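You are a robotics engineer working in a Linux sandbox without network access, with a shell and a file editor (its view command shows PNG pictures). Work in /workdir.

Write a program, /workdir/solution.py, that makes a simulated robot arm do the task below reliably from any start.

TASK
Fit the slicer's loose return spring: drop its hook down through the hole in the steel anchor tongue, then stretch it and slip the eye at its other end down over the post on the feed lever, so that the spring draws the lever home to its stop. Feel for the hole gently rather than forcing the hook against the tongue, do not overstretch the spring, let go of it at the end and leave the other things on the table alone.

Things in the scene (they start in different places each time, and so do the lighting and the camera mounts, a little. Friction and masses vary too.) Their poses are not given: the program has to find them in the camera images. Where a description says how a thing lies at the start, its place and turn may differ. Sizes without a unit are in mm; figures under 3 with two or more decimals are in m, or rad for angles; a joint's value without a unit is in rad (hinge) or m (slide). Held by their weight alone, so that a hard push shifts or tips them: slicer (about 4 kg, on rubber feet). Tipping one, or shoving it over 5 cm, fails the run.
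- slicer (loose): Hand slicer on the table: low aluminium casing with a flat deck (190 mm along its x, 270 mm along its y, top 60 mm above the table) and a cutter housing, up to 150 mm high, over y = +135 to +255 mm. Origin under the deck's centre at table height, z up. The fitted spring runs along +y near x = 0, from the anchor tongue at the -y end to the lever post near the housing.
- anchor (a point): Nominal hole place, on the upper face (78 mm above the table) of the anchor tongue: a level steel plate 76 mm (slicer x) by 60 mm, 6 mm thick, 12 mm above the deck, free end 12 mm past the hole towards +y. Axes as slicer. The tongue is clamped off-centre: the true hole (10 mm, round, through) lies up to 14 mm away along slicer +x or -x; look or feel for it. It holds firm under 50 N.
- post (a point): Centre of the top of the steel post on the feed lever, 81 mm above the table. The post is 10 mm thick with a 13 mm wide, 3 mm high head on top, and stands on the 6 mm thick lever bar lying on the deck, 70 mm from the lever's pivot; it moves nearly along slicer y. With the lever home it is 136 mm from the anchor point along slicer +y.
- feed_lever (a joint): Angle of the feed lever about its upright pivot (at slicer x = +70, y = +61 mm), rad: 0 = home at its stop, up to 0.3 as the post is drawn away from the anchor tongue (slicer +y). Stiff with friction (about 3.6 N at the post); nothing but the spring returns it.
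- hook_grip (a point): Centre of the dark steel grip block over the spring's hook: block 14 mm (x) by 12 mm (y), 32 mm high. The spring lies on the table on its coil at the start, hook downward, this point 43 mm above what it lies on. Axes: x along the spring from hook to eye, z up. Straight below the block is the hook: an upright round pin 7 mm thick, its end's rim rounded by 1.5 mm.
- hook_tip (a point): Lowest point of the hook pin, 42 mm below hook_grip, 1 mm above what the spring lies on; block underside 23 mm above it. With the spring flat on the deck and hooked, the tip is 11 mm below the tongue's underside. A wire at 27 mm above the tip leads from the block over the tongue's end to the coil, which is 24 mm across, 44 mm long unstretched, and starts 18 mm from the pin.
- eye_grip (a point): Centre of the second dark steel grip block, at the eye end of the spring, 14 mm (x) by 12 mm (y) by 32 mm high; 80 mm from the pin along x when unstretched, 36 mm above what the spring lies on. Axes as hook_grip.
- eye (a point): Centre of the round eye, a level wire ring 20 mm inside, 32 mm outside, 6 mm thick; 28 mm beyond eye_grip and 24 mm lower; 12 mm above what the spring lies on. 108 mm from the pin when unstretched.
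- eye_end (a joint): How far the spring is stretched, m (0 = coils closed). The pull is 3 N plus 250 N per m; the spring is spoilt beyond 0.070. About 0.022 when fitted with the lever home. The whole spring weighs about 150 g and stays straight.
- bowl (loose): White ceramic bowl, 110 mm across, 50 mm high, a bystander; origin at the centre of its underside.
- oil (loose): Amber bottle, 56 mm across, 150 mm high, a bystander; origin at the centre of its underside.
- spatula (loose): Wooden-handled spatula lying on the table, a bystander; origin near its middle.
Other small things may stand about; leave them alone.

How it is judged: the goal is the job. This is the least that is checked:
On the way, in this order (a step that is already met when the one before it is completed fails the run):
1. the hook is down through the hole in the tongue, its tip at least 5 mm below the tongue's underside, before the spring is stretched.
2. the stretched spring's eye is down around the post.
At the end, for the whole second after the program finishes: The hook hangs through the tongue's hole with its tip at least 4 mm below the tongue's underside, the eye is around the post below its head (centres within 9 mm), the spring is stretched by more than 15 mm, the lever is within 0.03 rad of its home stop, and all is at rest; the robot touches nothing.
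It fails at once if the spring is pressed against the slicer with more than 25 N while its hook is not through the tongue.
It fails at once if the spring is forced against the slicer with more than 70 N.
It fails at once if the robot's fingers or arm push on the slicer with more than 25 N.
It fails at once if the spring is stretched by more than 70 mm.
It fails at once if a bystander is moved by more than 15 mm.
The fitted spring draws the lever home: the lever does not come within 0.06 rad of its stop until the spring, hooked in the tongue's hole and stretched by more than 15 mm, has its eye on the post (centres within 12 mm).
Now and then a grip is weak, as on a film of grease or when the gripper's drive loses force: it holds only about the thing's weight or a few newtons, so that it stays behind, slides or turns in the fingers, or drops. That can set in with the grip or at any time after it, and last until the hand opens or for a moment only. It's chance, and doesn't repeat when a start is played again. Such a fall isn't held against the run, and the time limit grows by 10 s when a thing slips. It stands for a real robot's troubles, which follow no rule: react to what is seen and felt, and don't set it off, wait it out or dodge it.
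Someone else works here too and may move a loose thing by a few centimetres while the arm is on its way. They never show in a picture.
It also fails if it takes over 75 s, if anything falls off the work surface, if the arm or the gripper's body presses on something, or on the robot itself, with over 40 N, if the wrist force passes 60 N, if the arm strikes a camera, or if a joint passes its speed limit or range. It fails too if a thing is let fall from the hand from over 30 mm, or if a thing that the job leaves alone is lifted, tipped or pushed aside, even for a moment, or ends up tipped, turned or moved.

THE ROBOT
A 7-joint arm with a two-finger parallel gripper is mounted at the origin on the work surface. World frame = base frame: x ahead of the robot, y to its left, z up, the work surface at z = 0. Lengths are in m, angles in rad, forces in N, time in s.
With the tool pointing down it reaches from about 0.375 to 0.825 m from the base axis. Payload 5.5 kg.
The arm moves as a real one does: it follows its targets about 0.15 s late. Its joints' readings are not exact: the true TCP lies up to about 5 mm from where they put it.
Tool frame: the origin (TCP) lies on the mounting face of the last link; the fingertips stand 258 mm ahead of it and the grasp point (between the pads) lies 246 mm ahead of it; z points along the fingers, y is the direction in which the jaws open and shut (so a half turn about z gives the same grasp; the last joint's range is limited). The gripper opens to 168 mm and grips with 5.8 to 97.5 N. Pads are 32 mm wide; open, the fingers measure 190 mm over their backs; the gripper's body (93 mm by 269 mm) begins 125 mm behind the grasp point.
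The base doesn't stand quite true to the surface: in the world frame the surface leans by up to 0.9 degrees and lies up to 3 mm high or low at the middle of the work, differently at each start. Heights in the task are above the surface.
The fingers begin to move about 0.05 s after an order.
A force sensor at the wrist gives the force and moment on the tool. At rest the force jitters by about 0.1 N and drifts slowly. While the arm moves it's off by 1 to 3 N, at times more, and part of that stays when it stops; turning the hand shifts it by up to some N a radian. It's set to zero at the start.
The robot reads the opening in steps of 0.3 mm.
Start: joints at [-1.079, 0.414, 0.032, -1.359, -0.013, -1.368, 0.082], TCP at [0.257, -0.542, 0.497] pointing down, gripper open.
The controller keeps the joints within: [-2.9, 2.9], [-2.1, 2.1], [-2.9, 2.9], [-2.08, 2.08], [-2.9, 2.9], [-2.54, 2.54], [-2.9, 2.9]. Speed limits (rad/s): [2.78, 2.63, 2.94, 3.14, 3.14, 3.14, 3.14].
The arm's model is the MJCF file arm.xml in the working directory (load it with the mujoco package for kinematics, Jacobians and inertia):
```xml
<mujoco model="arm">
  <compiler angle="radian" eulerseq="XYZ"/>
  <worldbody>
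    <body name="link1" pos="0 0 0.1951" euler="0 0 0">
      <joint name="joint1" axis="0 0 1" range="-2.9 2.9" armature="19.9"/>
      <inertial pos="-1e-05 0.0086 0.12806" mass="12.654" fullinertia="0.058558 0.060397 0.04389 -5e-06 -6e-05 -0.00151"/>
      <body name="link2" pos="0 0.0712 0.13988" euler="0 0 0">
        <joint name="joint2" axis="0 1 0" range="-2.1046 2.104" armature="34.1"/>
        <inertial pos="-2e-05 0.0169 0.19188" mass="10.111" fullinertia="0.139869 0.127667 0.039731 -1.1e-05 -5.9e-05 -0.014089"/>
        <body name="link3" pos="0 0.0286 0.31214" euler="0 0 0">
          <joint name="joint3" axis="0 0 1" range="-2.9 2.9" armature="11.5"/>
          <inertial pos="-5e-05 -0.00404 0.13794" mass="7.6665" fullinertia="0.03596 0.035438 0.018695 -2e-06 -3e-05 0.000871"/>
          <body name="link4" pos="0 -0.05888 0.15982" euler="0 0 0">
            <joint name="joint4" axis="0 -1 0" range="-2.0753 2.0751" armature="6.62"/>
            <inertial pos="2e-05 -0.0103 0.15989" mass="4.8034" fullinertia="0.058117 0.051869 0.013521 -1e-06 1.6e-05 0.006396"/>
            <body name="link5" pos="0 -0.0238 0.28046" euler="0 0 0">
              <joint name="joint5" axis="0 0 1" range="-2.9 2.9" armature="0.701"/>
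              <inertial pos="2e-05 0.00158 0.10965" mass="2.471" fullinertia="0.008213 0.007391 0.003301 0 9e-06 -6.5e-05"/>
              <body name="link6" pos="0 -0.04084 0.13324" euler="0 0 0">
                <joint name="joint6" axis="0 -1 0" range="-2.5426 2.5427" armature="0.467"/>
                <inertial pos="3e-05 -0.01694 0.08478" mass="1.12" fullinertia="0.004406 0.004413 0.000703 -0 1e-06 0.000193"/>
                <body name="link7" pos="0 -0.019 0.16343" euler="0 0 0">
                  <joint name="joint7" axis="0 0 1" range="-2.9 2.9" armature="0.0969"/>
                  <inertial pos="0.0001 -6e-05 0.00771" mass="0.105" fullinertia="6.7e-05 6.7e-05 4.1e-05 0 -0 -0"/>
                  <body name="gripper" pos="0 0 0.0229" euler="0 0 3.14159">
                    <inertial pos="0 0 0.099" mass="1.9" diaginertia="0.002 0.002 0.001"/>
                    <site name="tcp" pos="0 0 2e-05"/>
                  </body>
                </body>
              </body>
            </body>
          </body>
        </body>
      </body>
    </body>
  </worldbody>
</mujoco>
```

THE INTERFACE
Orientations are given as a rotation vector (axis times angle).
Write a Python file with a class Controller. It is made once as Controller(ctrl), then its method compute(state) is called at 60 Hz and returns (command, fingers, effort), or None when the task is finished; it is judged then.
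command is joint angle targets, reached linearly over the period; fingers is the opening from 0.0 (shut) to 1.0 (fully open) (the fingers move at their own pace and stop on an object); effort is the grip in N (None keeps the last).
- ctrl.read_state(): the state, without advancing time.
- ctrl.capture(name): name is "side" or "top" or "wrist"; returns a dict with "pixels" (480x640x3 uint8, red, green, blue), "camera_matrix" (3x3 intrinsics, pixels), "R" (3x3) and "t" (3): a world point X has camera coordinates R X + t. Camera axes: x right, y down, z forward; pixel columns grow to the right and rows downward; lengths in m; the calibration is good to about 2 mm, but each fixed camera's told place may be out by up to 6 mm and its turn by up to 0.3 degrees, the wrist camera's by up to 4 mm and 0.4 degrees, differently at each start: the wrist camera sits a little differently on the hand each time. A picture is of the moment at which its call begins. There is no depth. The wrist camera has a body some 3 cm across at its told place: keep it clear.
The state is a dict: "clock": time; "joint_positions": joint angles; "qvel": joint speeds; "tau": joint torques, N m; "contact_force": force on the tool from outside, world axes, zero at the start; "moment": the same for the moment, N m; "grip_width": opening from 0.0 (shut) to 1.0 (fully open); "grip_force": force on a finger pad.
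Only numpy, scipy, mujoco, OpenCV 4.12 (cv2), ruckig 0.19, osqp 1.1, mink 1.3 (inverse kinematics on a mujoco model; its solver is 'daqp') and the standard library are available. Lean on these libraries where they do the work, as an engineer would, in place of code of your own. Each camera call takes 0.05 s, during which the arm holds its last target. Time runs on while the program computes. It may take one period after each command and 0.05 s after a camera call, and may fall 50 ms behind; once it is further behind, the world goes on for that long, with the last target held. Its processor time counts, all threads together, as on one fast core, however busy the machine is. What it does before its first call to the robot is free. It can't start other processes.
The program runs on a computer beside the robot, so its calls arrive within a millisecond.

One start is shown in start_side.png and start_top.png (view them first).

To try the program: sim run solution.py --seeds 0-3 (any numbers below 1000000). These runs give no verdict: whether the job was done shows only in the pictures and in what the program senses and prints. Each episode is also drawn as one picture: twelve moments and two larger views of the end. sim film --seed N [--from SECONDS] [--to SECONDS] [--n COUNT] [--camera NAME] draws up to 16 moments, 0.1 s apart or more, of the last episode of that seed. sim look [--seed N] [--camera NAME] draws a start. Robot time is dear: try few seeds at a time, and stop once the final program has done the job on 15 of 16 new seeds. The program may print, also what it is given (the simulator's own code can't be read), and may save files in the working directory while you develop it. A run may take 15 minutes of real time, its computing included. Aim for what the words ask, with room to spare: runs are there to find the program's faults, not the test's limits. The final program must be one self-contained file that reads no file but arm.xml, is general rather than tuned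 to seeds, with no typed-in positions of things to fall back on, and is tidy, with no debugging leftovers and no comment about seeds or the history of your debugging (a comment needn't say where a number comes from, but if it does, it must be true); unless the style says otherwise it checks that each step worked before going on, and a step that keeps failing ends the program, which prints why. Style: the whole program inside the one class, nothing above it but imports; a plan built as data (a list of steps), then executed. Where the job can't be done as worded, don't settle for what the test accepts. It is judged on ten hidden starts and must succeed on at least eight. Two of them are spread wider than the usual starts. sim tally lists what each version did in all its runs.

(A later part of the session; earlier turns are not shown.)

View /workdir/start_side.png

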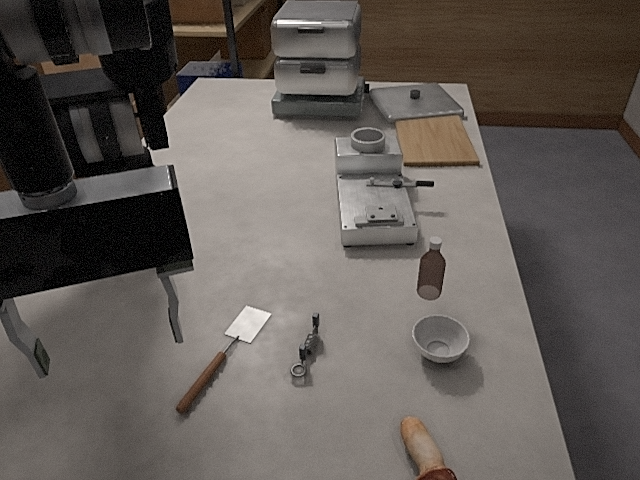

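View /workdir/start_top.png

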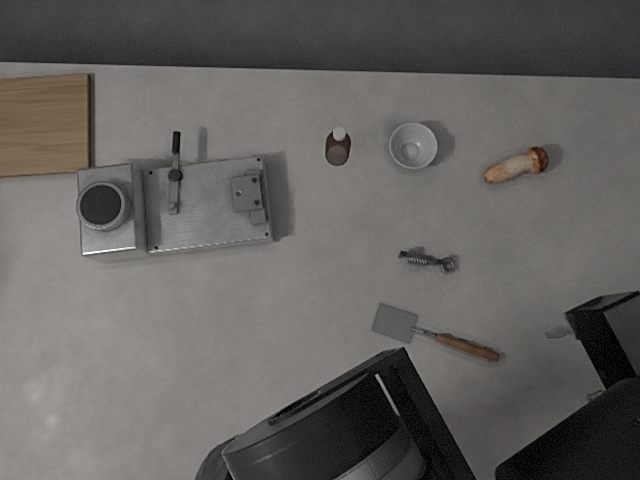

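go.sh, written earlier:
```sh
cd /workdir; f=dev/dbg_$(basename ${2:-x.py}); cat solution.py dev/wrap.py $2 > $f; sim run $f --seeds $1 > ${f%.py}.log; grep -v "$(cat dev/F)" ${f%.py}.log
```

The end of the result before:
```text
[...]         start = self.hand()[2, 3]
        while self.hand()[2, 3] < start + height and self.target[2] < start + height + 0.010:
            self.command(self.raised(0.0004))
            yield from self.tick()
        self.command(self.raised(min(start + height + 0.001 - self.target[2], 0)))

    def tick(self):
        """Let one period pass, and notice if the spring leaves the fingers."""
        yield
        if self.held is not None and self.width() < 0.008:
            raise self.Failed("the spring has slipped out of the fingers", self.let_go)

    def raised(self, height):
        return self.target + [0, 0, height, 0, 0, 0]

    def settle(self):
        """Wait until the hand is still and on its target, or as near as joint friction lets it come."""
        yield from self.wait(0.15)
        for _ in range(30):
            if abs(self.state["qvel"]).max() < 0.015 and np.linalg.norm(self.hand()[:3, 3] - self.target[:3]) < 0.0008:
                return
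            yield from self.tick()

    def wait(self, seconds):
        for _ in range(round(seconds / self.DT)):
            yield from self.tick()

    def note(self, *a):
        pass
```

```bash
cd /workdir && cat solution.py && cat dev/go.sh dev/wrap.py dev/i2.py
```

```text
import cv2
import mink
import mujoco
import numpy as np
import ruckig
from scipy.spatial.transform import Rotation


class Controller:
    """Fits the slicer's return spring: hook into the tongue, then eye over the post.

    A pose is (x, y, z, yaw, pitch, roll); a thing's pose has a seventh figure for its sliding part
    (the spring's stretch, the tongue's offset). The hand's frame has its origin at the grasp point
    and z up the fingers, with the wrist camera on its +x side. The spring's origin is hook_grip.
    Things are found by matching edge models to the pictures. Steps are generators that yield once
    per control period.
    """

    class Failed(Exception):
        """A step did not work. `resume` is the step to go on with, if not the one the plan gives."""

        def __init__(self, why, resume=None):
            super().__init__(why)
            self.resume = resume

    DT = 1 / 60
    STROKE = 0.168
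    GRASP_POINT = 0.246
    JAW_GAP = 0.032
    GRIP = 70.0
    TRAVEL_Z = 0.21
    RETRIES = 4
    WORK_AREA = np.array([[0.25, -0.6], [0.91, 0.6]])  # opposite corners of what is searched from above

    # The spring, in its own frame, and its origin's height when it rests upright or on its side.
    HOOK_GRIP = np.zeros(3)
    TIP = np.array([0, 0, -0.042])
    COIL = np.array([0.040, 0, -0.031])
    EYE_GRIP = np.array([0.080, 0, -0.007])
    EYE = np.array([0.108, 0, -0.031])
    UPRIGHT_Z = 0.043
    LYING_Z = 0.012

    # The slicer, in its own frame; the post is in the lever's frame.
    DECK_Z = 0.060
    ANCHOR = np.array([0, -0.075, 0.078])
    PIVOT = np.array([0.070, 0.061, 0])
    POST = np.array([-0.070, 0, 0.081])

    # Match scores: enough for a thing where it is expected, for a lead, and for a find in a wide search.
    SEEN, LIKELY, SURE = 0.45, 0.55, 0.65

    def __init__(self, ctrl):
        cv2.setNumThreads(1)
        self.rng = np.random.default_rng(0)
        self.build_models()
        self.arm = mujoco.MjModel.from_xml_path("arm.xml")
        self.arm_data = mujoco.MjData(self.arm)
        self.config = mink.Configuration(self.arm)
        self.reach = mink.FrameTask("tcp", "site", position_cost=1.0, orientation_cost=0.5)
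        self.posture = mink.PostureTask(self.arm, cost=[0, 0, 0.004, 0, 0, 0, 0])
        self.limits = [mink.ConfigurationLimit(self.arm, min_distance_from_limits=0.03),
                       mink.VelocityLimit(self.arm, {f"joint{i}": 2.2 for i in range(1, 8)})]

        self.ctrl = ctrl
        self.state = ctrl.read_state()
        self.config.update(self.state["joint_positions"])
        self.target = self.pose_of(self.hand())
        self.home = self.target.copy()
        self.trim = np.zeros(3)
        self.gap = self.STROKE
        self.forces = [self.state["contact_force"]]

        self.mount = np.eye(4)  # correction of the wrist camera's place on the hand
        self.spots = []         # poses at which to look for the spring
        self.spring = None      # its pose while it rests
        self.side = 0           # +1 or -1 if it rests rolled onto that side
        self.held = None        # its pose in the hand's frame while it is gripped
        self.block = None       # the grip block it is held by
        self.slicer = self.hole = self.lever = None
        self.slack = self.bearing = self.eye_start = None

        # Each entry: a step, and the step to go on with if it fails.
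        self.plan = [
            (self.calibrate_camera, self.calibrate_camera),
            (self.survey, self.survey),
            (self.find_spring, self.survey),
            (self.grasp_hook, self.let_go),
            (self.lift_spring, self.let_go),
            (self.find_slicer, self.find_slicer),
            (self.find_hole, self.find_slicer),
            (self.insert_hook, self.find_slicer),
            (self.release_hook, self.let_go),
            (self.check_hooked, self.let_go),
            (self.grasp_eye, self.let_go),
            (self.stretch_spring, self.relax_spring),
            (self.lower_eye, self.relax_spring),
            (self.release_eye, self.let_go),
            (self.check_result, self.find_spring),
        ]
        # Steps taken only after a mishap. Each entry: a step, the step after it, the step if it fails.
        self.remedies = [
            (self.let_go, self.find_spring, self.let_go),
            (self.set_down, self.find_spring, self.let_go),
            (self.relax_spring, self.find_spring, self.let_go),
            (self.pick_up_lying, self.stand_up, self.let_go),
            (self.stand_up, self.find_spring, self.let_go),
        ]
        self.run = self.execute()

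    def compute(self, state):
        self.state = state
        self.forces = self.forces[-11:] + [state["contact_force"]]
        try:
            next(self.run)
        except StopIteration:
            return None
        return self.config.q, self.gap / self.STROKE, self.GRIP

    def execute(self):
        """Work through the plan. A step may return another step to go on with."""
        following = [step for step, _ in self.plan[1:]] + [None]
        routes = {step: (after, back) for (step, back), after in zip(self.plan, following)}
        routes.update({step: (after, back) for step, after, back in self.remedies})
        failures = dict.fromkeys(routes, 0)
        step = self.plan[0][0]
        while step:
            after, back = routes[step]
            try:
                step = (yield from step()) or after
            except self.Failed as failure:
                failures[step] += 1
                print(f"{self.state['clock']:.1f} s, {step.__name__}: {failure}")
                if failures[step] > self.RETRIES:
                    print(f"Giving up: {step.__name__} keeps failing.")
                    return
                step = failure.resume or back
        print(f"{self.state['clock']:.1f} s: the spring is fitted and the lever is home.")

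    # ---- The plan's steps

    def calibrate_camera(self):
        """Find how the wrist camera really sits on the hand, from where it sees the open pads."""
        yield
        y = 500 * self.width()
        pads = np.vstack([self.line((-14.4, y, -10.5), (14.4, y, -10.5), 20, dark=1),
                          self.line((-14.4, y, 32), (-14.4, y, -10.5), 20, dark=1),
                          self.line((14.4, -y, -10.5), (-14.4, -y, -10.5), 20, dark=1),
                          self.line((-14.4, -y, -10.5), (-14.4, -y, 32), 20, dark=1)])
        view = self.from_hand(self.look())
        pose, score = max((self.fit(pads, view, np.zeros(7), [0.003, 0.003, 0.003, 0.006, 0, 0, 0])
                           for _ in range(2)), key=lambda found: found[1])
        self.note("pads", pose, score)
        if score < self.SEEN:
            raise self.Failed("the wrist camera does not see the pads")
        self.mount = self.frame(pose)

    def survey(self):
        """Find the slicer, and likely places for the spring, in the top picture."""
        if np.linalg.norm(self.target[:3] - self.home[:3]) > 0.01:
            yield from self.travel(self.home)
        view = self.look("top")
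        pose, score = self.search(self.slicer_model, self.hub_mark, view, self.WORK_AREA.mean(0),
                                  np.ptp(self.WORK_AREA, axis=0) / 2, 0)
        self.note("top slicer", pose, score)
        if score < self.SEEN:
            raise self.Failed("the slicer is not in the top picture")
        self.slicer = pose
        found = []
        for place, likeness in self.spring_spots(view):
            pose, score = self.search(*self.shapes[0], view, place, 0.06, self.UPRIGHT_Z)
            pose[:2] += place - self.at(pose, (0.055, 0, 0))[:2]
            found.append((likeness + score, pose))
        found.sort(key=lambda spot: -spot[0])
        self.spots = [pose for _, pose in found[:3]]
        self.spots.insert(1 if found and found[0][0] > 0.75 else 0, self.over_slicer((0, -0.06, 0)))
        self.note("spots", self.spots[0], [f[0] for f in found])

    def find_spring(self):
        """Look closely at each likely place until the spring is seen, however it rests."""
        self.gap = self.JAW_GAP
        while self.spots:
            spot = self.spots.pop(0)
            for _ in range(2):
                back, height = (0.07, spot[2] + 0.06) if spot[2] > 0.15 else (0.03, self.TRAVEL_Z)
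                yield from self.travel([*self.at(spot, (-back, 0, 0))[:2], height, spot[3], 0, 0])
                sure, score, side, spot = self.recognise_spring(self.look(), self.at(spot, self.COIL)[:2])
                self.note("found", spot, score, side, sure)
                if sure:
                    self.spring, self.side = spot, side
                    if side:
                        return self.pick_up_lying
                    return self.check_hooked if self.near_anchor() else None
                if score < self.LIKELY:
                    break
                spot[4:] = 0  # perhaps it is partly hidden: look once more, from right above it
        raise self.Failed("the spring is not where it was expected")

    def grasp_hook(self):
        def grip():
            pitch = self.spring[4] if abs(self.spring[4]) > 0.1 else 0
            return np.r_[self.spring[:4], pitch, 0]

        yield from self.approach(grip)
        yield from self.close_on(self.HOOK_GRIP)

    def lift_spring(self):
        yield from self.move(self.raised(self.TRAVEL_Z - self.target[2]))
        self.check_hook_grip(self.look())

    def find_slicer(self):
        yield from self.travel(self.over_slicer((0.04, -0.12, self.TRAVEL_Z)))
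        view = self.look()
        self.check_hook_grip(view)
        self.locate_slicer(view)

    def find_hole(self):
        """Look straight down through the hole, past the side of the held spring."""
        yield from self.move(self.over_slicer((self.slicer[6] + 0.034, -0.135, 0.105 + self.hang())))
        view = self.look()
        self.check_hook_grip(view)
        self.refit_slicer(view)
        pose, score = self.fit(self.in_sight(self.tongue_model, view, self.slicer), view, self.slicer,
                               [0.001, 0.001, 0, 0, 0, 0, 0])
        self.note("tongue", pose, score)
        if score < self.SEEN:
            raise self.Failed("the hole is not to be seen")
        self.hole = self.anchor(pose)

    def insert_hook(self):
        """Dab the hook into the hole. If it is stopped, follow the rim's push or try the places around."""
        toward = self.at(self.slicer, self.PIVOT + self.POST + [0, 0.015, 0]) - self.hole
        heading = np.arctan2(toward[1], toward[0])

        def hand_for(xy, depth):
            return self.hand_for_spring([*xy, self.hole[2] - depth - self.TIP[2], heading, 0, 0])

        def tip_depth():
            return self.hole[2] - self.held_point(self.TIP)[2]

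        around = [radius * np.array([np.cos(a), np.sin(a)]) for radius, n in ((0.0025, 6), (0.0047, 9))
                  for a in np.arange(n) * 2 * np.pi / n]
        xy = self.hole[:2].copy()
        yield from self.move(hand_for(xy, -0.014))
        view = self.look()
        self.check_hook_grip(view)
        if not self.slicer_in_place(view):
            raise self.Failed("the slicer has moved")
        yield from self.move(hand_for(xy, -0.004), speed=0.03)
        rest = yield from self.resting_force()
        for _ in range(20):
            push = yield from self.press(hand_for(xy, 0.004), rest, 0.004, 1.5)
            if push is None:
                push = yield from self.press(hand_for(xy, 0.026), rest, 0.007, 2.0)
            self.note("dab", xy - self.hole[:2], tip_depth(), push, self.force() - rest)
            if tip_depth() > 0.013:
                self.look_at_held(self.look())
                if tip_depth() > 0.011:
                    self.hole[:2] = xy
                    return
                break
            sideways, entered = np.linalg.norm(push[:2]), tip_depth() > 0.0045
            clear = tip_depth() - 0.002
            yield from self.lift_off(0.001)
            if sideways > 0.4 * push[2] or entered:
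                xy = xy + 0.0012 * push[:2] / sideways
            elif around:
                xy = self.hole[:2] + around.pop(0)
            else:
                break
            yield from self.move(hand_for(xy, clear), speed=0.03)
        yield from self.move(self.raised(0.035), speed=0.1)
        raise self.Failed("the hook did not go down through the hole")

    def release_hook(self):
        yield from self.open_hand()

    def check_hooked(self):
        yield from self.hover([*self.spring[:3], self.spring[3], 0, 0])
        view = self.look()
        self.refit_spring(view)
        if self.hole is None or not self.slicer_in_place(view):
            self.locate_slicer(view)
            self.hole = self.anchor(self.slicer)
        if not self.hooked():
            raise self.Failed("the hook is not down in the hole", self.grasp_hook)

    def grasp_eye(self):
        def grip():
            return np.r_[self.at(self.spring, self.EYE_GRIP), self.spring[3], 0, 0]

        yield from self.hover(grip())
        view = self.look()
        self.locate_lever(view)
        self.refit_spring(view, hooked=True)
        self.spring[2] += self.hole[2] + 0.018 - grip()[2]  # on the deck, eye_grip is 18 mm above the tongue
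        yield from self.move(grip(), speed=0.08, guard=12)
        self.slack = yield from self.resting_force()
        yield from self.close_on(self.EYE_GRIP)
        self.eye_start = self.held_point(self.EYE)
        self.bearing = self.aim(self.eye_start).T @ self.frame(self.target)[:3, :3]

    def stretch_spring(self):
        """Tip the spring up about its hook until the eye clears the post, and draw the eye out over it."""
        over = self.post() + [0, 0, 0.009]
        if np.linalg.norm(over - self.hole) - self.EYE[0] > 0.062:
            raise self.Failed("reaching the post would overstretch the spring")
        yield from self.move(self.hand_for_eye([*self.eye_start[:2], over[2]]), speed=0.05, settle=False)
        for tolerance in (0.0012, 0.0015, 0.002, 0.0025):
            yield from self.move(self.hand_for_eye(over), speed=0.05, settle=False)
            yield from self.wait(0.25)
            yield from self.kept_true(self.wait(0.6))
            self.check_eye_grip()
            miss = self.held_point(self.EYE) - over
            self.note("miss", miss)
            if np.linalg.norm(miss[:2]) < tolerance and abs(miss[2]) < 0.0045:
                return
        raise self.Failed("the eye does not come to lie over the post")

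    def lower_eye(self):
        around = self.hand_for_eye(self.post() - [0, 0, 0.009])
        yield from self.kept_true(self.press(around, self.force(10), 0.010, 5.0))
        yield from self.wait(0.2)
        self.check_eye_grip()
        self.note("lowered", self.held_point(self.EYE) - self.post())
        if self.held_point(self.EYE)[2] > self.post()[2] - 0.004:
            raise self.Failed("the eye did not go down past the post's head")
< truncated lines 328-794 >
... = (cv2.Sobel(gray, cv2.CV_32F, *axis, scale=1 / 8) for axis in ((1, 0), (0, 1)))
        contrast = np.sqrt(cv2.GaussianBlur(gx * gx + gy * gy, (0, 0), 3.5 * blur) + 3.0 ** 2)
        return np.dstack([gx / contrast, gy / contrast])

    @staticmethod
    def blurred(view):
        return {**view, "slope": view["blurred"]}

    @staticmethod
    def from_hand(view):
        """The same view, for poses given in the hand's frame."""
        return {**view, "P": view["P"] @ view["hand"]}

    @staticmethod
    def project(model, view, poses):
        """Pixel places and pixel tangents of the model's points, one row for each pose."""
        turn = view["P"][:, :3] @ Rotation.from_euler("ZYX", poses[:, 3:6]).as_matrix()
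        shift = poses[:, :3] @ view["P"][:, :3].T + view["P"][:, 3]
        full = np.concatenate([turn, turn * poses[:, 6, None, None], shift[:, :, None]], 2).astype(np.float32)
        h = full @ np.c_[model[:, :3], model[:, 6:9], np.ones(len(model), np.float32)].T
        d = full[:, :, :3] @ model[:, 3:6].T
        u, v = h[:, 0] / h[:, 2], h[:, 1] / h[:, 2]
        return u, v, d[:, 0] - u * d[:, 2], d[:, 1] - v * d[:, 2]

    def in_sight(self, model, view, pose):
        """The model's points that are in the wrist picture and not behind the hand or what it holds."""
        u, v = (a[0] for a in self.project(model, view, np.array([pose]))[:2])
        tips = self.from_hand(view)["P"] @ [[1, 0, 0], [0, 1, 0], [0, 0, -0.01], [0, 0, 1]]
        x, y, w = np.linalg.solve(tips, [u, v, np.ones_like(u)])
        x, aside = x / w, abs(y / w) - self.width() / 2
        hidden = (x < -0.028) | ((x < 0.017) & (aside > -0.002) & (aside < 0.04))
        if self.held is not None:
            hidden |= (x < 0.125) & (aside < 0.008)
        seen = (u > 3) & (u < 636) & (v > 3) & ~hidden
        if seen.sum() < 25:
            raise self.Failed("too little of the thing is in the picture")
        return model[seen]

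    def match(self, model, view, poses):
        """How well the picture's edges agree with the model at each pose: 0 by chance, near 1 if it is there."""
        scores, dark = [], model[:, 9]
        for part in np.array_split(poses, 1 + len(poses) * len(model) // 50000):
            u, v, du, dv = self.project(model, view, part)
            slope = cv2.remap(view["slope"], u, v, cv2.INTER_LINEAR)
            size = np.sqrt(du * du + dv * dv)
            across = (slope[..., 1] * du - slope[..., 0] * dv) / size
            along = (slope[..., 0] * du + slope[..., 1] * dv) / size
            scores.append((dark * across + (1 - abs(dark)) * (abs(across) - abs(along))).mean(1))
        return np.concatenate(scores)

    def fit(self, model, view, guess, spread, rounds=14, n=250):
        """The best pose near a guess and its score, by cross-entropy search."""
        guess, spread = np.asarray(guess, float), np.asarray(spread, float)
        free = np.flatnonzero(spread)
        mean, cov = np.zeros(len(free)), np.eye(len(free))
        best = mean
        share = np.log(n // 10 + 0.5) - np.log(np.arange(n // 10) + 1)
        share /= share.sum()
        for i in range(rounds):
            draws = self.rng.multivariate_normal(mean, cov, n if i else 6 * n)
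            draws[0], draws[1] = best, mean
            poses = np.tile(guess, (len(draws), 1))
            poses[:, free] += draws * spread[free]
            scores = self.match(model, view, poses)
            order = np.argsort(0.004 * (draws ** 2).sum(1) - scores)[:len(share)]
            elite, best = draws[order], draws[order[0]]
            mean = share @ elite
            cov = 0.15 * cov + 1.1 * ((elite - mean).T * share) @ (elite - mean)
        return poses[order[0]], float(scores[order[0]])

    def search(self, model, mark, view, centre, reach, z):
        """The best level pose at height z whose mark lies within reach of centre, and its score."""
        return self.swing(model, mark, view, self.find_marks(mark, view, centre, reach, z), z)

    def find_marks(self, mark, view, centre, reach, z):
        """The points around centre that look most like the mark of a model at height z."""
        z = z + mark[1][0][2]
        step = self.grain(view, [*centre, z])
        xs, ys = (c + np.arange(-r, r, step) for c, r in zip(centre, np.broadcast_to(reach, 2)))
        grid = np.zeros((len(xs), len(ys), 7))
        grid[..., 0], grid[..., 1], grid[..., 2] = xs[:, None], ys, z
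        heat = self.match(mark[0], self.blurred(view), grid.reshape(-1, 7)).reshape(grid.shape[:2])
        peaks = heat == cv2.dilate(heat, np.ones((5, 5)))
        return grid[peaks][np.argsort(-heat[peaks])[:30], :3]

    def swing(self, model, mark, view, points, z, pitch=0):
        """The best pose at height z that has a mark on the line of sight to one of the points, and its score."""
        camera = -np.linalg.solve(view["P"][:, :3], view["P"][:, 3])
        step = self.grain(view, points[0])
        turn = step / np.hypot(*mark[1][0][:2])
        yaws = np.arange(-np.pi, np.pi, 1.2 * turn)
        spread = np.array([step, step, 0.005, turn, 0, 0, 0])
        rough = []
        for offset in mark[1]:
            offset = self.at([0, 0, 0, 0, pitch, 0], offset)
            marks = camera + (points - camera) * (z + offset[2] - camera[2]) / (points[:, 2:] - camera[2])
            poses = np.zeros((len(marks), len(yaws), 7))
            poses[..., :3] = marks[:, None] - Rotation.from_euler("z", yaws[:, None]).apply(offset)
            poses[..., 3], poses[..., 4] = yaws, pitch
            scores = self.match(model, self.blurred(view), poses.reshape(-1, 7)).reshape(len(marks), -1)
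            peaks = (scores >= np.roll(scores, 1, 1)) & (scores >= np.roll(scores, -1, 1))
            rough += [self.fit(model, self.blurred(view), pose, spread, rounds=5, n=80)
                      for pose in poses[peaks][np.argsort(-scores[peaks])[:5]]]
        rough.sort(key=lambda found: -found[1])
        return max((self.fit(model, view, pose, spread / 2, rounds=6, n=100) for pose, _ in rough[:5]),
                   key=lambda found: found[1])

    @staticmethod
    def grain(view, point):
        """The search step at a point, in m."""
        return view["grain"] * (view["P"] @ [*point, 1])[2]

    # ---- Frames and readings

    @staticmethod
    def frame(pose):
        matrix = np.eye(4)
        matrix[:3, :3], matrix[:3, 3] = Rotation.from_euler("ZYX", pose[3:6]).as_matrix(), pose[:3]
        return matrix

    @staticmethod
    def pose_of(matrix):
        return np.r_[matrix[:3, 3], Rotation.from_matrix(matrix[:3, :3]).as_euler("ZYX")]

    def at(self, pose, point):
        return (self.frame(pose) @ [*point, 1])[:3]

    def hand(self):
        self.arm_data.qpos[:] = self.state["joint_positions"]
        mujoco.mj_kinematics(self.arm, self.arm_data)
        tool, matrix = self.arm_data.site_xmat[0].reshape(3, 3), np.eye(4)
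        matrix[:3, :3] = tool * [1, -1, -1]
        matrix[:3, 3] = self.arm_data.site_xpos[0] + self.GRASP_POINT * tool[:, 2]
        return matrix

    def width(self):
        return self.state["grip_width"] * self.STROKE

    def force(self, samples=3):
        return np.mean(self.forces[-samples:], 0)

    def resting_force(self):
        yield from self.wait(0.2)
        return self.force(10)

    # ---- Motion

    def command(self, pose):
        """Set the joint targets for a pose of the hand. The elbow swings out where the last joint runs short."""
        self.target = np.array(pose, float)
        tool = self.frame(pose)[:3, :3] * [1, -1, -1]
        self.reach.set_target(mink.SE3.from_rotation_and_translation(
            mink.SO3.from_matrix(tool), pose[:3] + self.trim - self.GRASP_POINT * tool[:, 2]))
        twist = pose[3] - np.arctan2(pose[1], pose[0])
        swing = self.close_in_swing(pose) + np.sign(twist) * np.interp(abs(twist), [2.2, 3.3], [0, 0.6])
        self.posture.set_target(np.array([0, 0, swing, 0, 0, 0, 0]))
        for _ in range(2):
            velocity = mink.solve_ik(self.config, [self.reach, self.posture], self.DT / 2, "daqp",
                                     damping=1e-4, limits=self.limits)
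            self.config.integrate_inplace(velocity, self.DT / 2)

    def close_in_swing(self, pose):
        """The angle for joint 3: swinging the elbow out lets the wrist come closer to the shoulder."""
        wrist = self.at(pose, (0, 0, self.GRASP_POINT + 0.186))
        return np.interp(np.linalg.norm(wrist - [0, 0, 0.335]), [0.38, 0.50], [-0.8, 0])

    def path(self, goal, speed):
        """The poses, one for each period, of a smooth straight move from the present target."""
        goal = np.array(goal[:6], float)
        middle = np.arctan2(goal[1], goal[0]) + 0.7 * self.close_in_swing(goal)
        options = goal[3] + 2 * np.pi * np.arange(-2, 3)
        goal[3] = options[np.argmin(abs(options - middle) + 0.05 * abs(options - self.target[3]))]
        move = ruckig.InputParameter(6)
        move.current_position, move.target_position = list(self.target), list(goal)
        move.max_velocity = [speed] * 3 + [1.7, 1.0, 1.0]
        move.max_acceleration = [1.2] * 3 + [5.0] * 3
        move.max_jerk = [8.0] * 3 + [30.0] * 3
        move.synchronization = ruckig.Synchronization.Phase
        curve = ruckig.Trajectory(6)
        ruckig.Ruckig(6).calculate(move, curve)
        for t in np.arange(self.DT, curve.duration + self.DT, self.DT):
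            yield np.array(curve.at_time(min(t, curve.duration))[0])

    def move(self, goal, speed=0.4, settle=True, guard=None):
        """Move straight to the goal. Stop if the upward force changes by more than guard."""
        start = self.force(10)
        for pose in self.path(goal, speed):
            for _ in range(30):  # wait for the joints where they cannot keep pace
                self.command(pose)
                yield from self.tick()
                if np.linalg.norm(self.reach.compute_error(self.config)[:3]) < 0.008:
                    break
            else:
                self.command(np.r_[self.hand()[:3, 3], pose[3:]])
                raise self.Failed("the place is out of the arm's reach")
            if guard and abs(self.force()[2] - start[2]) > guard:
                self.command(np.r_[self.hand()[:3, 3], pose[3:]])
                raise self.Failed("the hand met something")
        if settle:
            yield from self.settle()

    def travel(self, goal, settle=True):
        """Rise to a height that clears everything on the table, then move to the goal."""
        rise = self.clear_height() - self.target[2]
        if rise > 0.025:
            yield from self.move(self.raised(rise), settle=False)
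        yield from self.move(goal, settle=settle)

    def press(self, goal, rest, speed, limit):
        """Creep down to the goal. If pushed back by more than limit, stop there and return the force met."""
        poses = list(self.path(goal, speed))
        for pose in poses + poses[-1:] * 9:
            self.command(pose)
            yield from self.tick()
            if self.force(2)[2] - rest[2] > limit:
                self.command(np.r_[pose[:2], self.hand()[2, 3] + 0.001, pose[3:]])
                yield from self.wait(0.08)
                return self.force(6) - rest
        return None

    def kept_true(self, motion):
        """Run a hold or an upright move while trimming away the sideways error left by load and friction."""
        for _ in motion:
            yield
            error = self.target[:2] - self.hand()[:2, 3]
            self.trim[:2] = np.clip(self.trim[:2] + 3 * self.DT * error, -0.004, 0.004)
            self.command(self.target)

    def lift_off(self, height):
        """Rise by a little. The joints stick on reversal, so the target climbs until the hand has followed."""
        start = self.hand()[2, 3]
        while self.hand()[2, 3] < start + height and self.target[2] < start + height + 0.010:
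            self.command(self.raised(0.0004))
            yield from self.tick()
        self.command(self.raised(min(start + height + 0.001 - self.target[2], 0)))

    def tick(self):
        """Let one period pass, and notice if the spring leaves the fingers."""
        yield
        if self.held is not None and self.width() < 0.008:
            raise self.Failed("the spring has slipped out of the fingers", self.let_go)

    def raised(self, height):
        return self.target + [0, 0, height, 0, 0, 0]

    def settle(self):
        """Wait until the hand is still and on its target, or as near as joint friction lets it come."""
        yield from self.wait(0.15)
        for _ in range(30):
            if abs(self.state["qvel"]).max() < 0.015 and np.linalg.norm(self.hand()[:3, 3] - self.target[:3]) < 0.0008:
                return
            yield from self.tick()

    def wait(self, seconds):
        for _ in range(round(seconds / self.DT)):
            yield from self.tick()

    def note(self, *a):
        pass
cd /workdir; f=dev/dbg_$(basename ${2:-x.py}); cat solution.py dev/wrap.py $2 > $f; sim run $f --seeds $1 > ${f%.py}.log; grep -v "$(cat dev/F)" ${f%.py}.log

import pickle, os, time
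Base = Controller
class Controller(Base):
    def __init__(s, ctrl):
        np.set_printoptions(precision=1, suppress=True, linewidth=200)
        s.shots=[]; s.log=[]; s.notes=[]
        super().__init__(ctrl)
    def note(s, name, *a):
        def f(x):
            if x is None: return '-'
            if isinstance(x,str): return x
            x=np.asarray(x,float)
            if x.ndim==0: return '%.4f'%x
            return str(x*1000) if name not in ('spots','eased') and np.abs(x).max()<7 and not (name in('dab','lowered') and np.abs(x).max()>0.05) else str(x)
        print('%.1f'%s.state['clock'], name, *map(f,a))
    def look(s, camera='wrist'):
        v=super().look(camera); s.shots.append(dict(pixels=v['pixels'],P=v['P'],hand=v['hand'],grain=v['grain'],t=s.state['clock'],fits=[],cam=camera,w=s.width())); return v
    def fit(s, model, view, guess, spread, rounds=14, n=250):
        p,sc=super().fit(model,view,guess,spread,rounds,n)
        if rounds>=10: s.shots[-1]['fits'].append((np.array(s.project(model,view,np.array([p]))[:2])[:,0],sc,p))
        return p,sc
    def compute(s, st):
        try: r=super().compute(st)
        except s.Failed as e: print("FAILED",e); r=None
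        s.log.append(np.r_[st['clock'],s.target,s.hand()[:3,3],st['contact_force'],st['moment'],s.width(),st['grip_force'],st['joint_positions'],s.config.q,st['tau']])
        if r is None or ((st['clock']>72 or np.linalg.norm(st['contact_force'])>35) and not hasattr(s,'dumped')):
            s.dumped=1
            n='data/r_%d.pkl'%(time.time()*100%1e7); pickle.dump((s.shots,np.array(s.log)),open(n,'wb')); print(n)
        return r
    def find_hole(s):
        yield from super().find_hole()
        if not hasattr(s,'once'):
            s.once=1; s.hole=s.hole+[0.003,-0.0035,0]
    def slicer_in_place(s,v): return True
```

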